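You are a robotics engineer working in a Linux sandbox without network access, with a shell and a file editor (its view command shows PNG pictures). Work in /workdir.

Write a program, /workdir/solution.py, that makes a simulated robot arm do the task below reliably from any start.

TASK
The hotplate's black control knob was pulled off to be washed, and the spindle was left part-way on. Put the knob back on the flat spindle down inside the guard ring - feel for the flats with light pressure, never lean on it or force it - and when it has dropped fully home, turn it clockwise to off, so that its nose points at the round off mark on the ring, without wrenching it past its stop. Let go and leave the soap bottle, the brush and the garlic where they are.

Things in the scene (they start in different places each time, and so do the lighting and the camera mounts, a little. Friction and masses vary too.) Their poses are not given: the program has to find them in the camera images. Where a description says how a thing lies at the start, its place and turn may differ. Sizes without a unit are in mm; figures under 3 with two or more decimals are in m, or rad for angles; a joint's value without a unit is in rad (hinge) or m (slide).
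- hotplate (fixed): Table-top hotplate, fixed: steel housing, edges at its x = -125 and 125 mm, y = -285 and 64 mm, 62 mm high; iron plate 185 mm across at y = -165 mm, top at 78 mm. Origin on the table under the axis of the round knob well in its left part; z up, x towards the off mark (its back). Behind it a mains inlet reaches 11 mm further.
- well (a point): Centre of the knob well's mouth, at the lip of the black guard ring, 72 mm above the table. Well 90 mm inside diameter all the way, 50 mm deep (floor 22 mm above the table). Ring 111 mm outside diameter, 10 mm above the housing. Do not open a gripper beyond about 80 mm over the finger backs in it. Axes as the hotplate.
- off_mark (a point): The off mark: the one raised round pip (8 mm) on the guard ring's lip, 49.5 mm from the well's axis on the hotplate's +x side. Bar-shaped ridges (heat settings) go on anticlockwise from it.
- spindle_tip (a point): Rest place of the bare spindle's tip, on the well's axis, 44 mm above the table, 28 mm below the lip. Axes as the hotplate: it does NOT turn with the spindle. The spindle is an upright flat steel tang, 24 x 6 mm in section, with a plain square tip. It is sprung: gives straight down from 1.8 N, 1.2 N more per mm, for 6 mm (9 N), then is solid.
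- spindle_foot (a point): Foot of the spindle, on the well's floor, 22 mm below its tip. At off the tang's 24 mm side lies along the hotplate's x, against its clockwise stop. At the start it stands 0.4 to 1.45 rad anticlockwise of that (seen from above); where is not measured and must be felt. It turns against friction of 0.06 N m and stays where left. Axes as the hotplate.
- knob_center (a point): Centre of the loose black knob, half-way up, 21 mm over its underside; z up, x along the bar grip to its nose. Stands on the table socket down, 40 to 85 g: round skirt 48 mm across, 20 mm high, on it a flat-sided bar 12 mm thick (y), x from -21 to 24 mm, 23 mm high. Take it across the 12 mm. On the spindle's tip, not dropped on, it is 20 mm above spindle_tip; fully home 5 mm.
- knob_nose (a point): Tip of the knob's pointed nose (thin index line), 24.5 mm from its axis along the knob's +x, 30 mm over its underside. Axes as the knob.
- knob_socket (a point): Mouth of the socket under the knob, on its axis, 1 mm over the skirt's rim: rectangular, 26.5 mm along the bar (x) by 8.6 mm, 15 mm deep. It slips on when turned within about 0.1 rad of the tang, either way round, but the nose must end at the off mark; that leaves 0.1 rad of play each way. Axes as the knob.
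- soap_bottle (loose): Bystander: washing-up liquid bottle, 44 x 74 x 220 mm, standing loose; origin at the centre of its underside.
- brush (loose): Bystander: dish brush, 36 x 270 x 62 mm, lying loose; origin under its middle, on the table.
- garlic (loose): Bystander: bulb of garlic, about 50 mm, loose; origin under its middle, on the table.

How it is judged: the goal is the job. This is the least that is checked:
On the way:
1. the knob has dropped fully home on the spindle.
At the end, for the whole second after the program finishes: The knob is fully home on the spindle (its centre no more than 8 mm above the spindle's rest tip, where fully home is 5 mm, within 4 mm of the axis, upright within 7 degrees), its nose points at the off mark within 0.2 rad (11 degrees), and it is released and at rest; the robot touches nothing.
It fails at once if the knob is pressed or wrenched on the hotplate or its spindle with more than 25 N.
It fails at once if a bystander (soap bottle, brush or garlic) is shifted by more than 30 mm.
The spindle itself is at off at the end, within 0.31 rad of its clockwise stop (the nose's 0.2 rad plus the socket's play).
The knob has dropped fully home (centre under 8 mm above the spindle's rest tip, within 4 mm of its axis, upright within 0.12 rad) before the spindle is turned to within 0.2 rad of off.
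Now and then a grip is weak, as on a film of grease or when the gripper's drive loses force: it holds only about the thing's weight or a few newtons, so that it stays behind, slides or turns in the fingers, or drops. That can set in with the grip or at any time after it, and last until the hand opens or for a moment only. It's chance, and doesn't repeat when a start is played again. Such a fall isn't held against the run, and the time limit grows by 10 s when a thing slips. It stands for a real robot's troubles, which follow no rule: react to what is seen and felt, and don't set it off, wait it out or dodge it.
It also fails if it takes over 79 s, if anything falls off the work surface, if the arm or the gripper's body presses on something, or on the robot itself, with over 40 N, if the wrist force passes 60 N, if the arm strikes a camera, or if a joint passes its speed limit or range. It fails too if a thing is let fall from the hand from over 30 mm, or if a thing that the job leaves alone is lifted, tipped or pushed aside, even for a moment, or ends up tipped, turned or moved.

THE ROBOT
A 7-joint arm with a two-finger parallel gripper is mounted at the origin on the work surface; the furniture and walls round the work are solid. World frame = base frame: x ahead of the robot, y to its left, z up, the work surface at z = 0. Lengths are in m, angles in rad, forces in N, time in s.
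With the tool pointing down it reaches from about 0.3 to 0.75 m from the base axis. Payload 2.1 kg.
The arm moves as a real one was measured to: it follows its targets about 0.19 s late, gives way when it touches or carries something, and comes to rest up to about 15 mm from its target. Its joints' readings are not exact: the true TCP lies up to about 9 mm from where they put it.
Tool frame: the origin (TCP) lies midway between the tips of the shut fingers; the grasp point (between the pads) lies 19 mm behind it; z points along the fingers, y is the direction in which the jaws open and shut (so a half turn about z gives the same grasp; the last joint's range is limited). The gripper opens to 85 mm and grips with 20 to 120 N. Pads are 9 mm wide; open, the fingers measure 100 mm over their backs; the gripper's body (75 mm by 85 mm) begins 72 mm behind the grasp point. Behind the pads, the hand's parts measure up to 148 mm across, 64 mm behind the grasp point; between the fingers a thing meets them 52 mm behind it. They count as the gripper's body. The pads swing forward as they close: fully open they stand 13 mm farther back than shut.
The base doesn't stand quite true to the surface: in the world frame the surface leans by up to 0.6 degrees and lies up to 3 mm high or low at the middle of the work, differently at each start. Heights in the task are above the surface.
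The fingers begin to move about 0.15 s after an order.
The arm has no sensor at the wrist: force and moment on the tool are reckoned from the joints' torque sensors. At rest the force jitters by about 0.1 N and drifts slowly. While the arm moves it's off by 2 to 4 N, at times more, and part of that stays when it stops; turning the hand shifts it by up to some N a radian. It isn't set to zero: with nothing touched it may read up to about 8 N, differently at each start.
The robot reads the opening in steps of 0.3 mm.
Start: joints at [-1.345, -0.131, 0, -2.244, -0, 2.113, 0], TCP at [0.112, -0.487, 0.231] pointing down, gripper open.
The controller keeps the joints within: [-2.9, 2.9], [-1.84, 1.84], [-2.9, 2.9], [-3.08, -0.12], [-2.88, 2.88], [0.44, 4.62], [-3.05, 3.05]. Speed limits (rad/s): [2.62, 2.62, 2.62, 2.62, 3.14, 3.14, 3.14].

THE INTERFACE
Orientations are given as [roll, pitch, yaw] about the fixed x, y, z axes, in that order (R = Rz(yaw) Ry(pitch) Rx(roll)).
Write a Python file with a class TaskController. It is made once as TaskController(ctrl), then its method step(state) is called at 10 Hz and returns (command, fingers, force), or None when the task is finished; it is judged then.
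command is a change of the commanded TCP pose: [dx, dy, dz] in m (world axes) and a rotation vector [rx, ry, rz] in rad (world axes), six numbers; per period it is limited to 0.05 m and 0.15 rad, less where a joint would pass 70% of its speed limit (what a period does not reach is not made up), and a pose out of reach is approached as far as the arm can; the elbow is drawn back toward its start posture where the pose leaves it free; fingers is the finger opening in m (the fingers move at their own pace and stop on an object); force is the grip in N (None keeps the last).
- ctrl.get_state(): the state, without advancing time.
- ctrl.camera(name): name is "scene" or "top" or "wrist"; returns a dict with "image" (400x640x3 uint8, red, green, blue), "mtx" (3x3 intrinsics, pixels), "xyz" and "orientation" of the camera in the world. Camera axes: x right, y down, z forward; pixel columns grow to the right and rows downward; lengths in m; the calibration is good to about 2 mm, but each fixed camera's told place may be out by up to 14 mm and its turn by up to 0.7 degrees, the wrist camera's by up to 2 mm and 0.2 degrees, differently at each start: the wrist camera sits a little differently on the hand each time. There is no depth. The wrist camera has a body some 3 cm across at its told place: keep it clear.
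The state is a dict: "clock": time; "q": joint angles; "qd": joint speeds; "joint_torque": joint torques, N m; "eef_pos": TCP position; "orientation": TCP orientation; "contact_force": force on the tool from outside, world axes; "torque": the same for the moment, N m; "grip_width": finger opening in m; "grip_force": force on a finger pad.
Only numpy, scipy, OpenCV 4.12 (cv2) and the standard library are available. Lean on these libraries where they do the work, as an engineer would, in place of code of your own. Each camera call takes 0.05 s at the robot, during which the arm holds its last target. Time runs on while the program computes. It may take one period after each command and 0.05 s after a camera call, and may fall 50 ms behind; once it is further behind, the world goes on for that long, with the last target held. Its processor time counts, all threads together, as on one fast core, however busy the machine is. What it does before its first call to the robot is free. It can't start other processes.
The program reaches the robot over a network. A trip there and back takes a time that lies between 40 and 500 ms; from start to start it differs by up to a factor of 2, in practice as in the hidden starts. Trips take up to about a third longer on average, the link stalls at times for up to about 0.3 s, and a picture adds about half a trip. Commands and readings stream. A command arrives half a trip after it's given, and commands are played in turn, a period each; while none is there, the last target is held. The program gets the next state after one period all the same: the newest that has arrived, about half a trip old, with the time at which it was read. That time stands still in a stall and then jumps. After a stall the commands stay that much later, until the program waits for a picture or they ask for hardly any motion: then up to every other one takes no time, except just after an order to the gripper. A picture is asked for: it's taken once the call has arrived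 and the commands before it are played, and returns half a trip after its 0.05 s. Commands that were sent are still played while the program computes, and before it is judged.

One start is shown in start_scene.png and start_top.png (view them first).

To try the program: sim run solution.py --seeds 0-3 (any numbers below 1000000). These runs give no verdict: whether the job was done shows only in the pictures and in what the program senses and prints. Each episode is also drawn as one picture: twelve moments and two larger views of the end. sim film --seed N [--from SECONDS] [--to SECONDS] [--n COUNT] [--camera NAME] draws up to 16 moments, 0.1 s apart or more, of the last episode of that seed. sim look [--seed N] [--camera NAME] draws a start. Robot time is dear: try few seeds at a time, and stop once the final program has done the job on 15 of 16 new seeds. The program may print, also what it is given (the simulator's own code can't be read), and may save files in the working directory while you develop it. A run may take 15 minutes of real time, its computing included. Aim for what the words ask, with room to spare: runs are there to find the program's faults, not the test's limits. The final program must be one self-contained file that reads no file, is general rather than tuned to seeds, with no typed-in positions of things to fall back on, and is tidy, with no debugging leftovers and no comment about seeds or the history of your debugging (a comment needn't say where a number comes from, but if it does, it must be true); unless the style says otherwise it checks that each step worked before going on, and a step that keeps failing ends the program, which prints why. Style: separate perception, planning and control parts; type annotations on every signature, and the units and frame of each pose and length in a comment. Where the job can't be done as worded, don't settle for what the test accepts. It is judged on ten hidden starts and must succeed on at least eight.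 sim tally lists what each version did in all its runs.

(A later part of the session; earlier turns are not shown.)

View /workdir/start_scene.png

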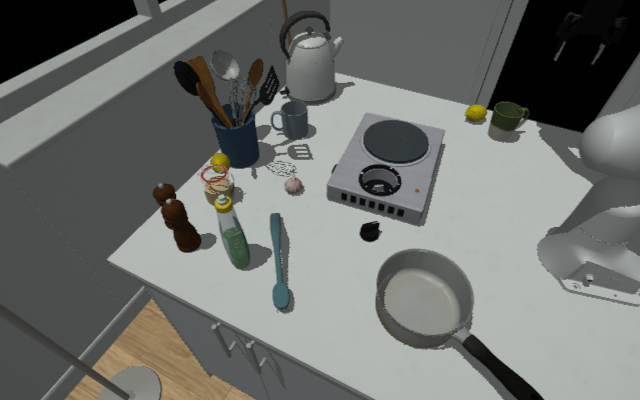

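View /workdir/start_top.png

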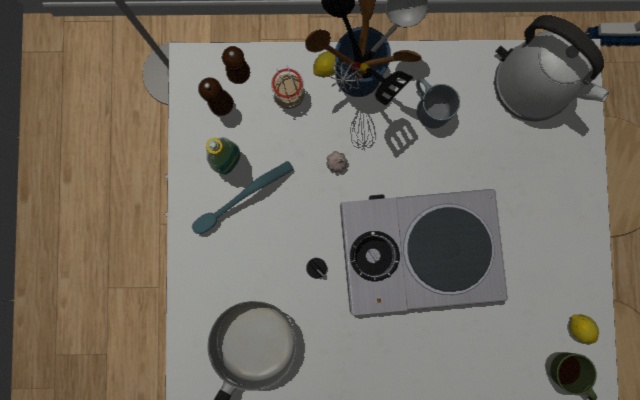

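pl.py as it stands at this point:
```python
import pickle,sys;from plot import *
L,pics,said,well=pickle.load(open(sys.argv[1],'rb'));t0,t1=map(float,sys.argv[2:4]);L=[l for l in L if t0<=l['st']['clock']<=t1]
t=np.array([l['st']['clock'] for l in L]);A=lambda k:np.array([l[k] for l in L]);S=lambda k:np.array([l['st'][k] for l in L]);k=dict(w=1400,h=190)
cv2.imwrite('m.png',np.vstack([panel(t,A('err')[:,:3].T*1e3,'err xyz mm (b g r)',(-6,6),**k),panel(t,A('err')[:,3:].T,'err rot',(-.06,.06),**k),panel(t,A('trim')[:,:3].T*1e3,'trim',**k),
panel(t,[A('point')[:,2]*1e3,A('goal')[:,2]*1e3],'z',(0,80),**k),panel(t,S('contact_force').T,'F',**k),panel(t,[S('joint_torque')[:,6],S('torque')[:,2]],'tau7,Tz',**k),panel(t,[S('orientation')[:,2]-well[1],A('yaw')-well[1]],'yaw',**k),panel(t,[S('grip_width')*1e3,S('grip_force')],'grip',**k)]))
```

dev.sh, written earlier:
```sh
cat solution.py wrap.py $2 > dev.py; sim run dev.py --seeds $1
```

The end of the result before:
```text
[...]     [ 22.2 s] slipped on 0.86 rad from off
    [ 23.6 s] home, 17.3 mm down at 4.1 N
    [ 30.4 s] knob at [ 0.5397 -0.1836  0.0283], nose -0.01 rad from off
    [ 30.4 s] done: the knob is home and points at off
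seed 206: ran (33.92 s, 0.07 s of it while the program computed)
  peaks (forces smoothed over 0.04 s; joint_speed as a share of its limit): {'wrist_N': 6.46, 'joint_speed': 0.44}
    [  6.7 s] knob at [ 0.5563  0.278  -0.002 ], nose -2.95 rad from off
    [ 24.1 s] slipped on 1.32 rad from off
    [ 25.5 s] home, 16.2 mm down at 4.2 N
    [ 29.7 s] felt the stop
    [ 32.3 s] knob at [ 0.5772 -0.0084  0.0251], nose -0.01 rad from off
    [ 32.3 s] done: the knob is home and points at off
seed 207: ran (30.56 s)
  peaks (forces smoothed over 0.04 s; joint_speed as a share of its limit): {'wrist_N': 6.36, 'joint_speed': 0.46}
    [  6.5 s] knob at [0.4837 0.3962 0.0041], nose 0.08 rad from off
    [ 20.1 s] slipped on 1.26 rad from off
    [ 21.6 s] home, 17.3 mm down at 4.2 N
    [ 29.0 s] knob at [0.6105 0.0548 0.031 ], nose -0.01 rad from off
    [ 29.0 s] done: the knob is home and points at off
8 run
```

```bash
cd /workdir; sim run solution.py --seeds 208-215 > r2.txt; grep -v 'drawn\|printed\|well at' r2.txt; sh dev.sh 206 | tee o.txt; python3 pl.py $(grep -o 'd/r_.*pkl' o.txt) 20 32
```

View /workdir/m.png

```text
seed 208: ran (54.85 s, 0.05 s of it while the program computed)
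  peaks (forces smoothed over 0.04 s; joint_speed as a share of its limit): {'wrist_N': 6.45, 'joint_speed': 0.5}
    [  7.1 s] knob at [0.6317 0.3384 0.0037], nose -2.46 rad from off
    [  7.1 s] turning the knob on the table first
    [ 27.9 s] knob at [0.6304 0.3406 0.0068], nose 0.14 rad from off
    [ 44.3 s] slipped on 1.32 rad from off
    [ 45.9 s] home, 17.2 mm down at 4.4 N
    [ 53.3 s] knob at [0.5052 0.0076 0.0299], nose -0.01 rad from off
    [ 53.3 s] done: the knob is home and points at off
seed 209: ran (54.92 s, 0.07 s of it while the program computed)
  peaks (forces smoothed over 0.04 s; joint_speed as a share of its limit): {'wrist_N': 7.29, 'joint_speed': 0.48}
    [  6.9 s] knob at [0.5701 0.3872 0.0051], nose 2.49 rad from off
    [ 20.1 s] setback: the knob slid in the fingers
    [ 29.5 s] knob at [0.5774 0.39   0.0059], nose 0.54 rad from off
    [ 45.8 s] slipped on 0.54 rad from off
    [ 47.5 s] home, 16.5 mm down at 4.6 N
    [ 53.3 s] knob at [0.5921 0.0217 0.031 ], nose 0.02 rad from off
    [ 53.3 s] done: the knob is home and points at off
seed 210: ran (34.02 s, 0.07 s of it while the program computed)
  peaks (forces smoothed over 0.04 s; joint_speed as a share of its limit): {'wrist_N': 5.42, 'joint_speed': 0.53}
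    [  7.1 s] knob at [0.6146 0.1647 0.0017], nose -1.80 rad from off
    [ 25.4 s] slipped on 0.40 rad from off
    [ 26.8 s] home, 16.0 mm down at 3.5 N
    [ 32.5 s] knob at [ 0.6224 -0.1185  0.0287], nose -0.02 rad from off
    [ 32.5 s] done: the knob is home and points at off
seed 211: ran (36.21 s, 0.06 s of it while the program computed)
  peaks (forces smoothed over 0.04 s; joint_speed as a share of its limit): {'wrist_N': 4.85, 'joint_speed': 0.52}
    [  6.8 s] knob at [6.053e-01 2.104e-01 3.000e-04], nose -2.32 rad from off
    [ 26.7 s] slipped on 0.76 rad from off
    [ 27.9 s] home, 16.0 mm down at 2.5 N
    [ 34.6 s] knob at [ 0.5507 -0.0762  0.0266], nose -0.02 rad from off
    [ 34.6 s] done: the knob is home and points at off
seed 212: ran (44.3 s, 0.06 s of it while the program computed)
  peaks (forces smoothed over 0.04 s; joint_speed as a share of its limit): {'wrist_N': 4.33, 'joint_speed': 0.46}
    [  6.7 s] knob at [0.422  0.3646 0.0028], nose -0.00 rad from off
    [ 12.3 s] the grip is weak: taking hold anew
    [ 14.0 s] the grip is weak: taking hold anew
    [ 15.9 s] the grip is weak: taking hold anew
    [ 16.7 s] setback: the fingers did not close on the bar
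    [ 18.6 s] knob at [0.4227 0.3648 0.0089], nose -0.02 rad from off
    [ 35.0 s] slipped on 0.60 rad from off
    [ 36.4 s] home, 13.8 mm down at 4.0 N
    [ 42.7 s] knob at [ 0.5233 -0.0699  0.0313], nose -0.00 rad from off
    [ 42.7 s] done: the knob is home and points at off
seed 213: ran (33.63 s, 0.07 s of it while the program computed)
  peaks (forces smoothed over 0.04 s; joint_speed as a share of its limit): {'wrist_N': 5.78, 'joint_speed': 0.46}
    [  6.5 s] knob at [0.4581 0.3608 0.0025], nose 2.65 rad from off
    [ 24.1 s] slipped on 0.80 rad from off
    [ 25.4 s] home, 15.8 mm down at 4.7 N
    [ 32.1 s] knob at [ 0.5315 -0.0802  0.0288], nose 0.05 rad from off
    [ 32.1 s] done: the knob is home and points at off
seed 214: ran (33.5 s, 0.06 s of it while the program computed)
  peaks (forces smoothed over 0.04 s; joint_speed as a share of its limit): {'wrist_N': 4.28, 'joint_speed': 0.43}
    [  7.4 s] knob at [0.4136 0.3982 0.0025], nose 0.62 rad from off
    [ 24.2 s] slipped on 0.86 rad from off
    [ 25.1 s] home, 14.1 mm down at 3.0 N
    [ 31.9 s] knob at [ 0.5599 -0.1375  0.0269], nose -0.01 rad from off
    [ 31.9 s] done: the knob is home and points at off
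seed 215: ran (33.15 s, 0.06 s of it while the program computed)
  peaks (forces smoothed over 0.04 s; joint_speed as a share of its limit): {'wrist_N': 5.66, 'joint_speed': 0.53}
    [  5.8 s] knob at [ 0.4677  0.1946 -0.0026], nose -1.57 rad from off
    [ 23.1 s] slipped on 0.94 rad from off
    [ 24.6 s] home, 17.7 mm down at 3.3 N
    [ 31.6 s] knob at [ 0.5933 -0.0196  0.028 ], nose 0.02 rad from off
    [ 31.6 s] done: the knob is home and points at off
8 run
seed 206: ran (34.32 s)
  peaks (forces smoothed over 0.04 s; joint_speed as a share of its limit): {'wrist_N': 7.09, 'joint_speed': 0.45}
  printed:
    [  5.2 s] well at [ 0.5779 -0.0104  0.0693], off mark at -0.09, tang about 1.32 rad from off
    [  6.5 s] knob at [ 0.5564  0.2781 -0.0027], nose -2.95 rad from off
    [ 23.8 s] slipped on 1.32 rad from off
    [ 25.2 s] home, 16.9 mm down at 4.1 N
    [ 29.8 s] felt the stop
    [ 32.7 s] knob at [ 0.5772 -0.0084  0.025 ], nose -0.02 rad from off
    [ 32.7 s] done: the knob is home and points at off
    d/r_02189.pkl
seed 206 drawn, picture: /workdir/pics/film_45_206.png
1 run
```

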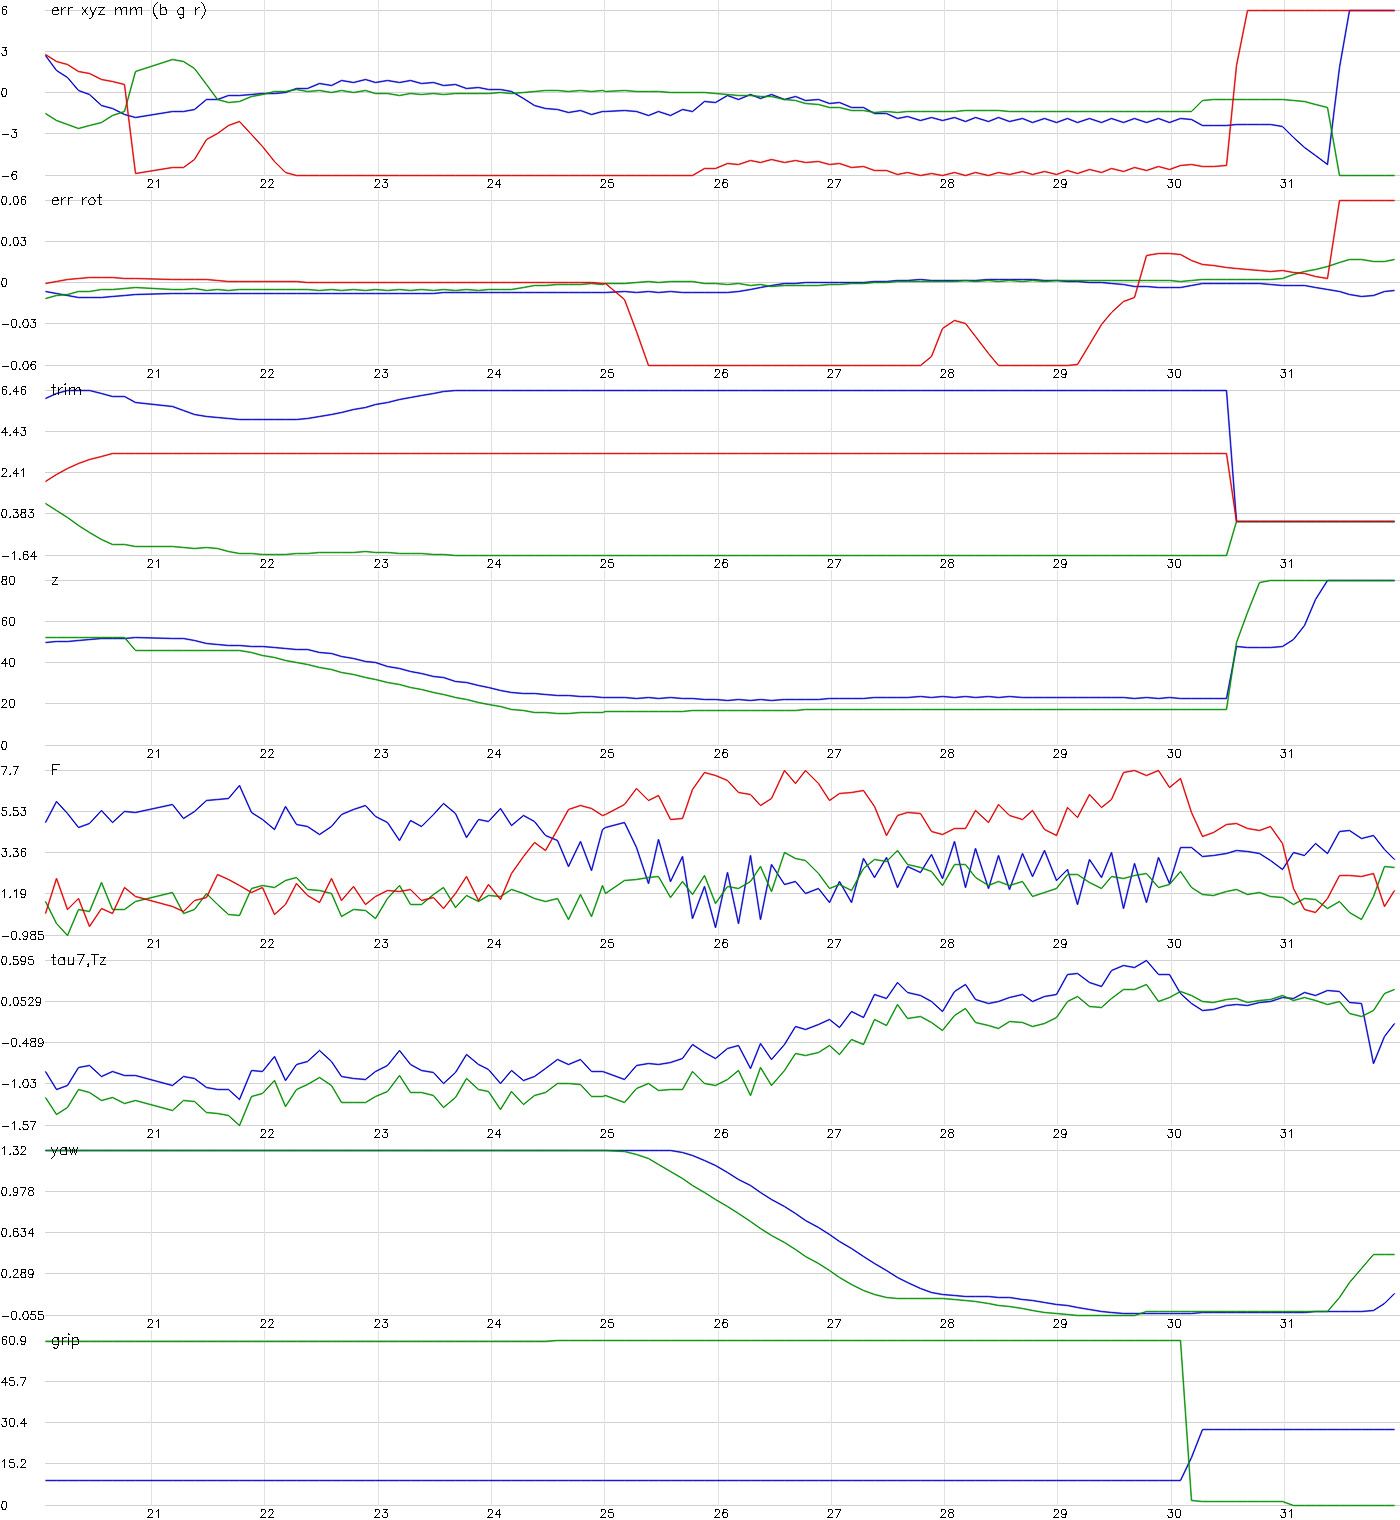

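```bash
cd /workdir; python3 - <<'E'
import cv2,numpy as np,re
F=re.findall(r'picture: (\S+)',open('r1.txt').read()+open('r2.txt').read());T=[]
for f in F:
    a=cv2.imread(f);z=lambda x:cv2.resize(x,(230,230),interpolation=cv2.INTER_CUBIC)
    t=np.hstack([z(a[70:205,50:185]),z(a[520:655,950:1085]),z(a[690:960,300:570])]);cv2.putText(t,f[-7:-4],(3,20),0,.7,(0,0,255),2);T.append(t)
cv2.imwrite('v.png',np.vstack([np.hstack(T[i:i+2]) for i in range(0,16,2)]))
E
sh dev.sh 212 | tee o.txt; python3 pl.py $(grep -o 'd/r_.*pkl' o.txt) 9 18
```

View /workdir/v.png

View /workdir/m.png

```text
seed 212: ran (33.59 s, 0.05 s of it while the program computed)
  peaks (forces smoothed over 0.04 s; joint_speed as a share of its limit): {'wrist_N': 4.25, 'joint_speed': 0.46}
  printed:
    [  4.8 s] well at [ 0.5237 -0.071   0.0744], off mark at 0.15, tang about 0.60 rad from off
    [  6.7 s] knob at [0.422  0.3646 0.0036], nose -0.00 rad from off
    [ 12.4 s] the grip is weak: taking hold anew
    [ 24.5 s] slipped on 0.60 rad from off
    [ 25.9 s] home, 15.8 mm down at 3.9 N
    [ 32.1 s] knob at [ 0.5233 -0.0699  0.0316], nose -0.01 rad from off
    [ 32.1 s] done: the knob is home and points at off
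    d/r_77640.pkl
seed 212 drawn, picture: /workdir/pics/film_46_212.png
1 run
```

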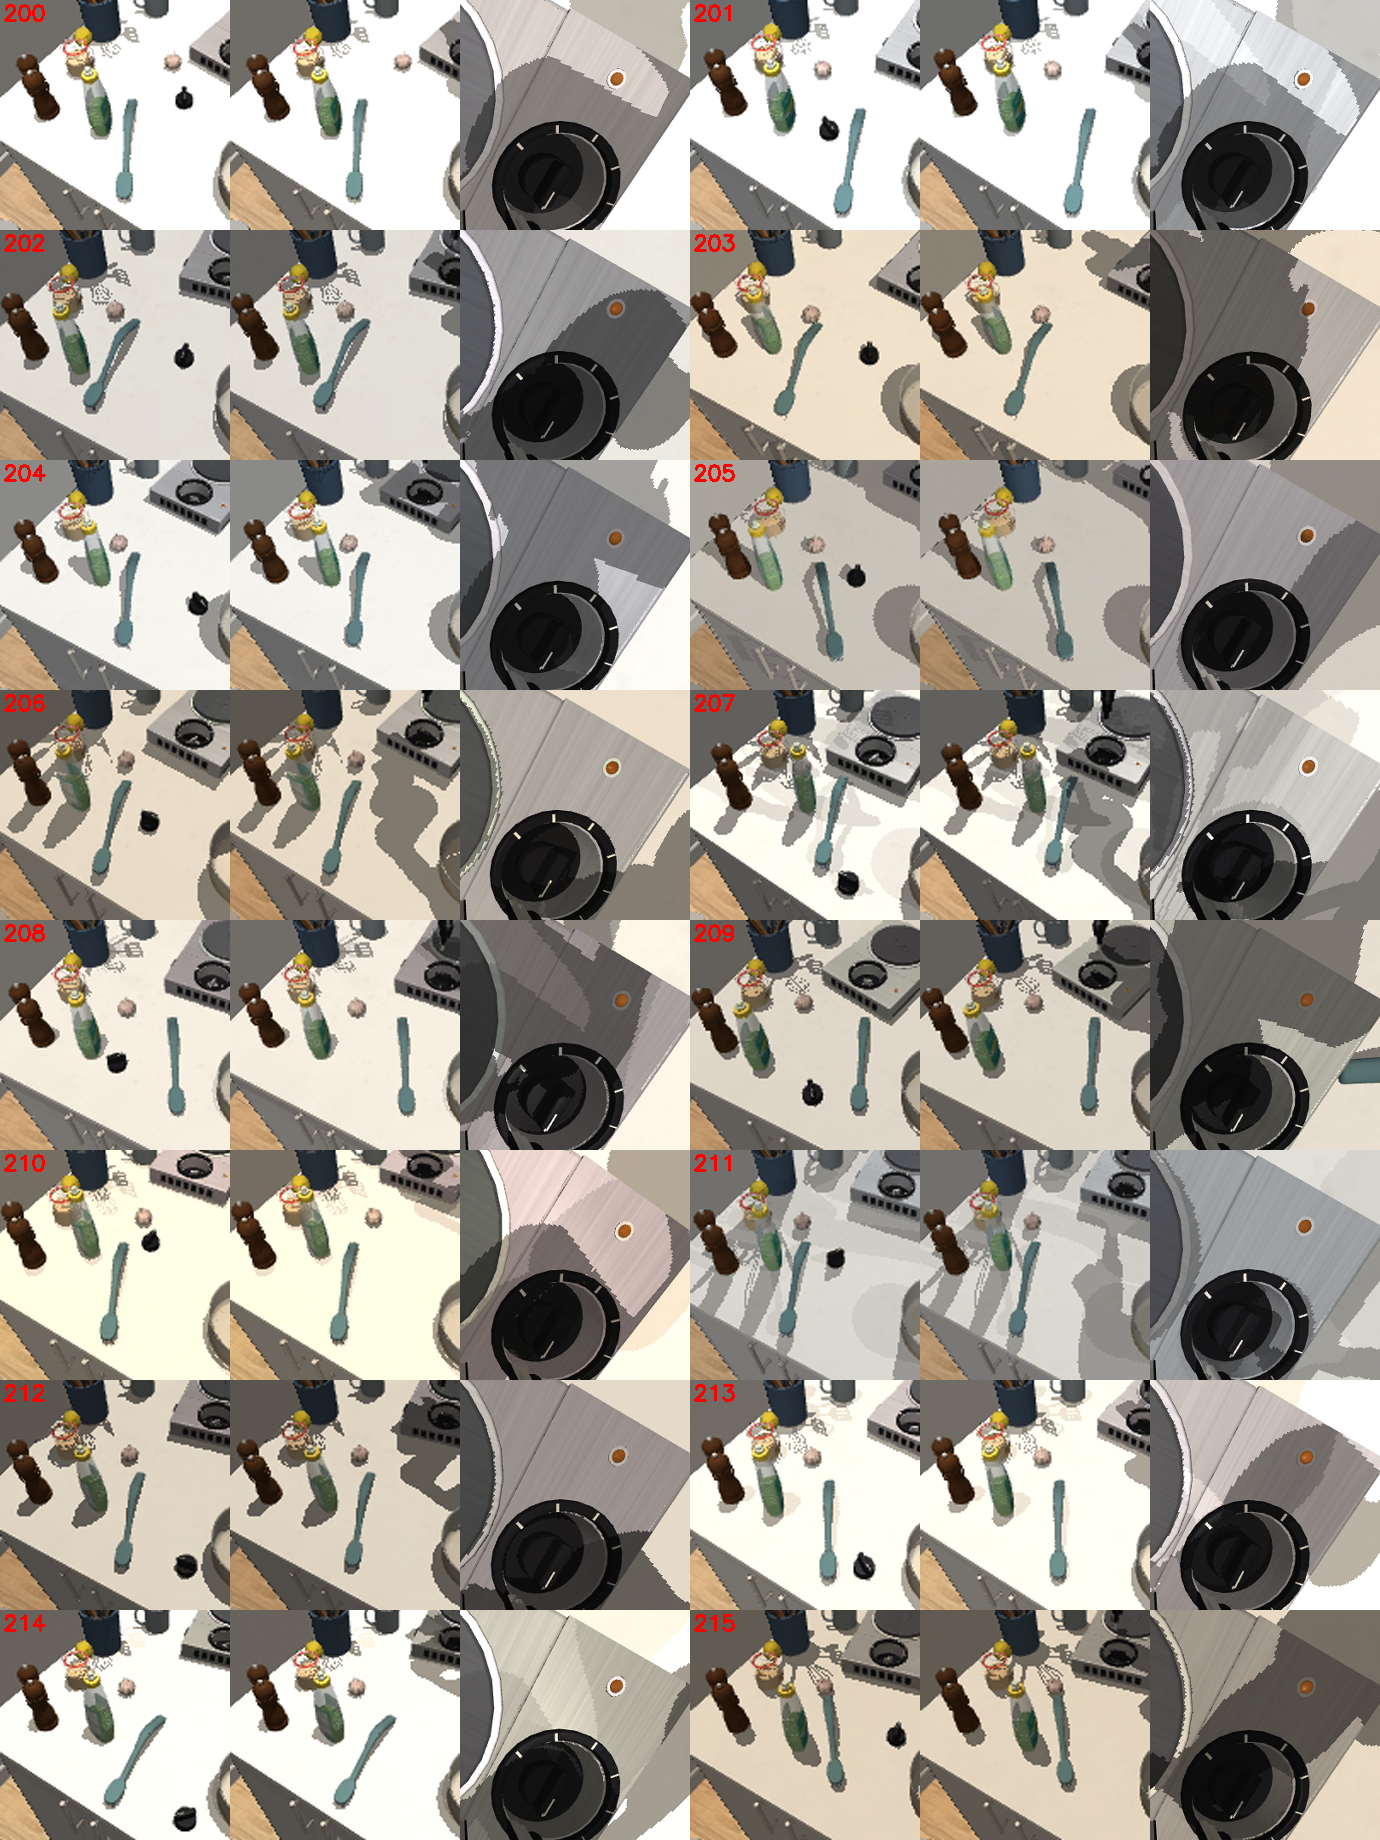

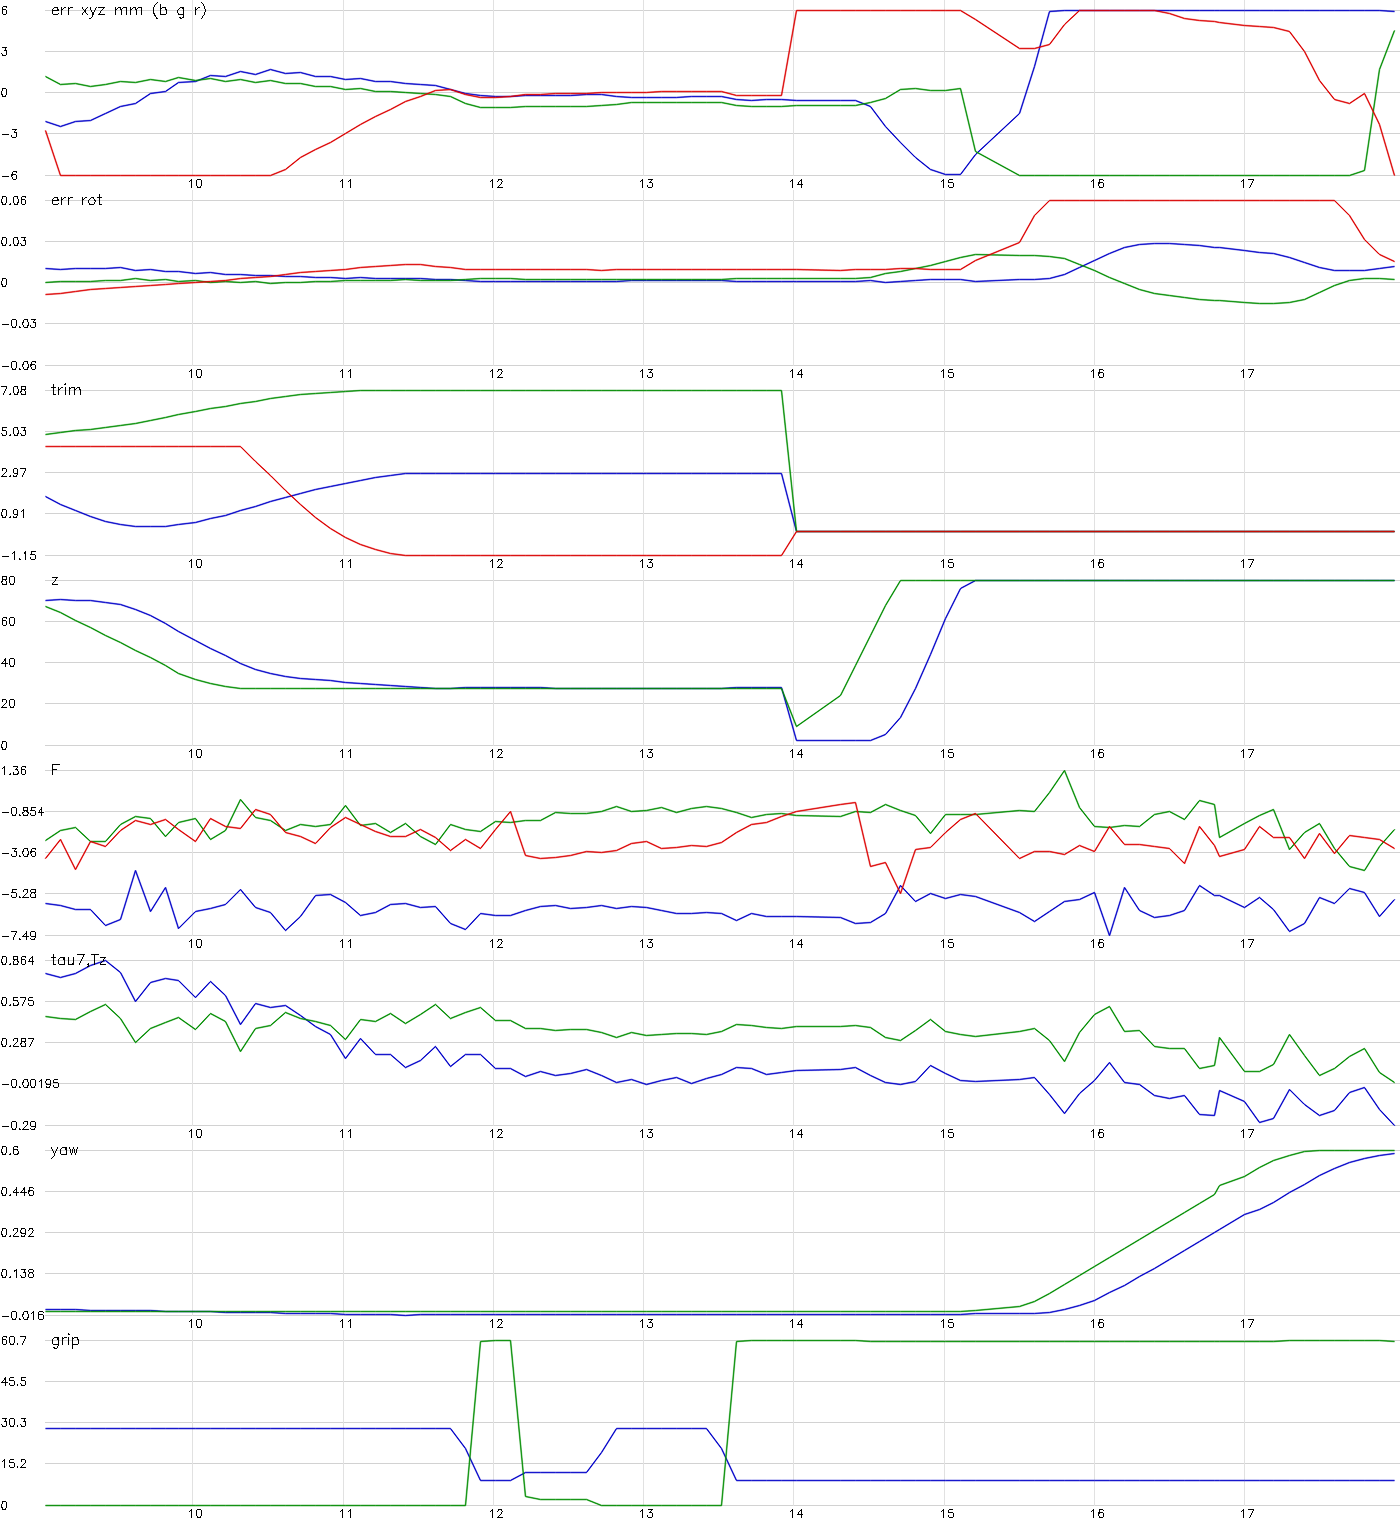

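```bash
cd /workdir; grep -n -i 'dbg\|seed\|pickle\|open(' solution.py; python3 - <<'E'
import ast,re
s=open('solution.py').read();t=ast.parse(s)
for n in ast.walk(t):
    if isinstance(n,ast.FunctionDef) and (n.returns is None or any(a.annotation is None and a.arg!='self' for a in n.args.args)): print('unannotated',n.name)
print([w for w in set(re.findall(r'^([A-Z_]+) =',s,re.M)+re.findall(r'def (\w+)',s)) if len(re.findall(r'\b'+w+r'\b',s))<2])
E
sim tally | tail -25; rm -rf __pycache__
```

```text
[]
versions 1-5: 5 runs
version 6, dev.py: 4 runs, on seeds 2-5; peak wrist force 6 N, highest fall 0 mm, largest shift of a thing to be left alone 0 mm
version 7, dev.py: 2 runs, on seeds 9,66; peak wrist force 6 N, highest fall 0 mm, largest shift of a thing to be left alone 0 mm
version 8, dev.py: 3 runs, on seeds 6-7,66; peak wrist force 7 N, highest fall 38 mm, largest shift of a thing to be left alone 0 mm
version 9, dev.py: 1 runs, on seeds 8; peak wrist force 6 N, highest fall 0 mm, largest shift of a thing to be left alone 0 mm
version 10, dev.py: 1 runs, on seeds 10; peak wrist force 8 N, highest fall 51 mm, largest shift of a thing to be left alone 0 mm
version 11, dev.py: 1 runs, on seeds 11; peak wrist force 16 N, highest fall 43 mm, largest shift of a thing to be left alone 0 mm
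version 12, dev.py: 1 runs, on seeds 12; peak wrist force 7 N, highest fall 2 mm, largest shift of a thing to be left alone 0 mm
version 13, dev.py: 1 runs, on seeds 13; peak wrist force 9 N, highest fall 0 mm, largest shift of a thing to be left alone 0 mm
version 14, solution.py: 8 runs, on seeds 100-107; peak wrist force 11 N, highest fall 0 mm, largest shift of a thing to be left alone 0 mm
version 15, dev.py: 1 runs, on seeds 102; peak wrist force 11 N, highest fall 0 mm, largest shift of a thing to be left alone 0 mm
version 16, solution.py as it stands: 16 runs, on seeds 200-215; peak wrist force 7 N, highest fall 1 mm, largest shift of a thing to be left alone 0 mm
version 17, dev.py: 2 runs, on seeds 206,212; peak wrist force 7 N, highest fall 0 mm, largest shift of a thing to be left alone 0 mm
```

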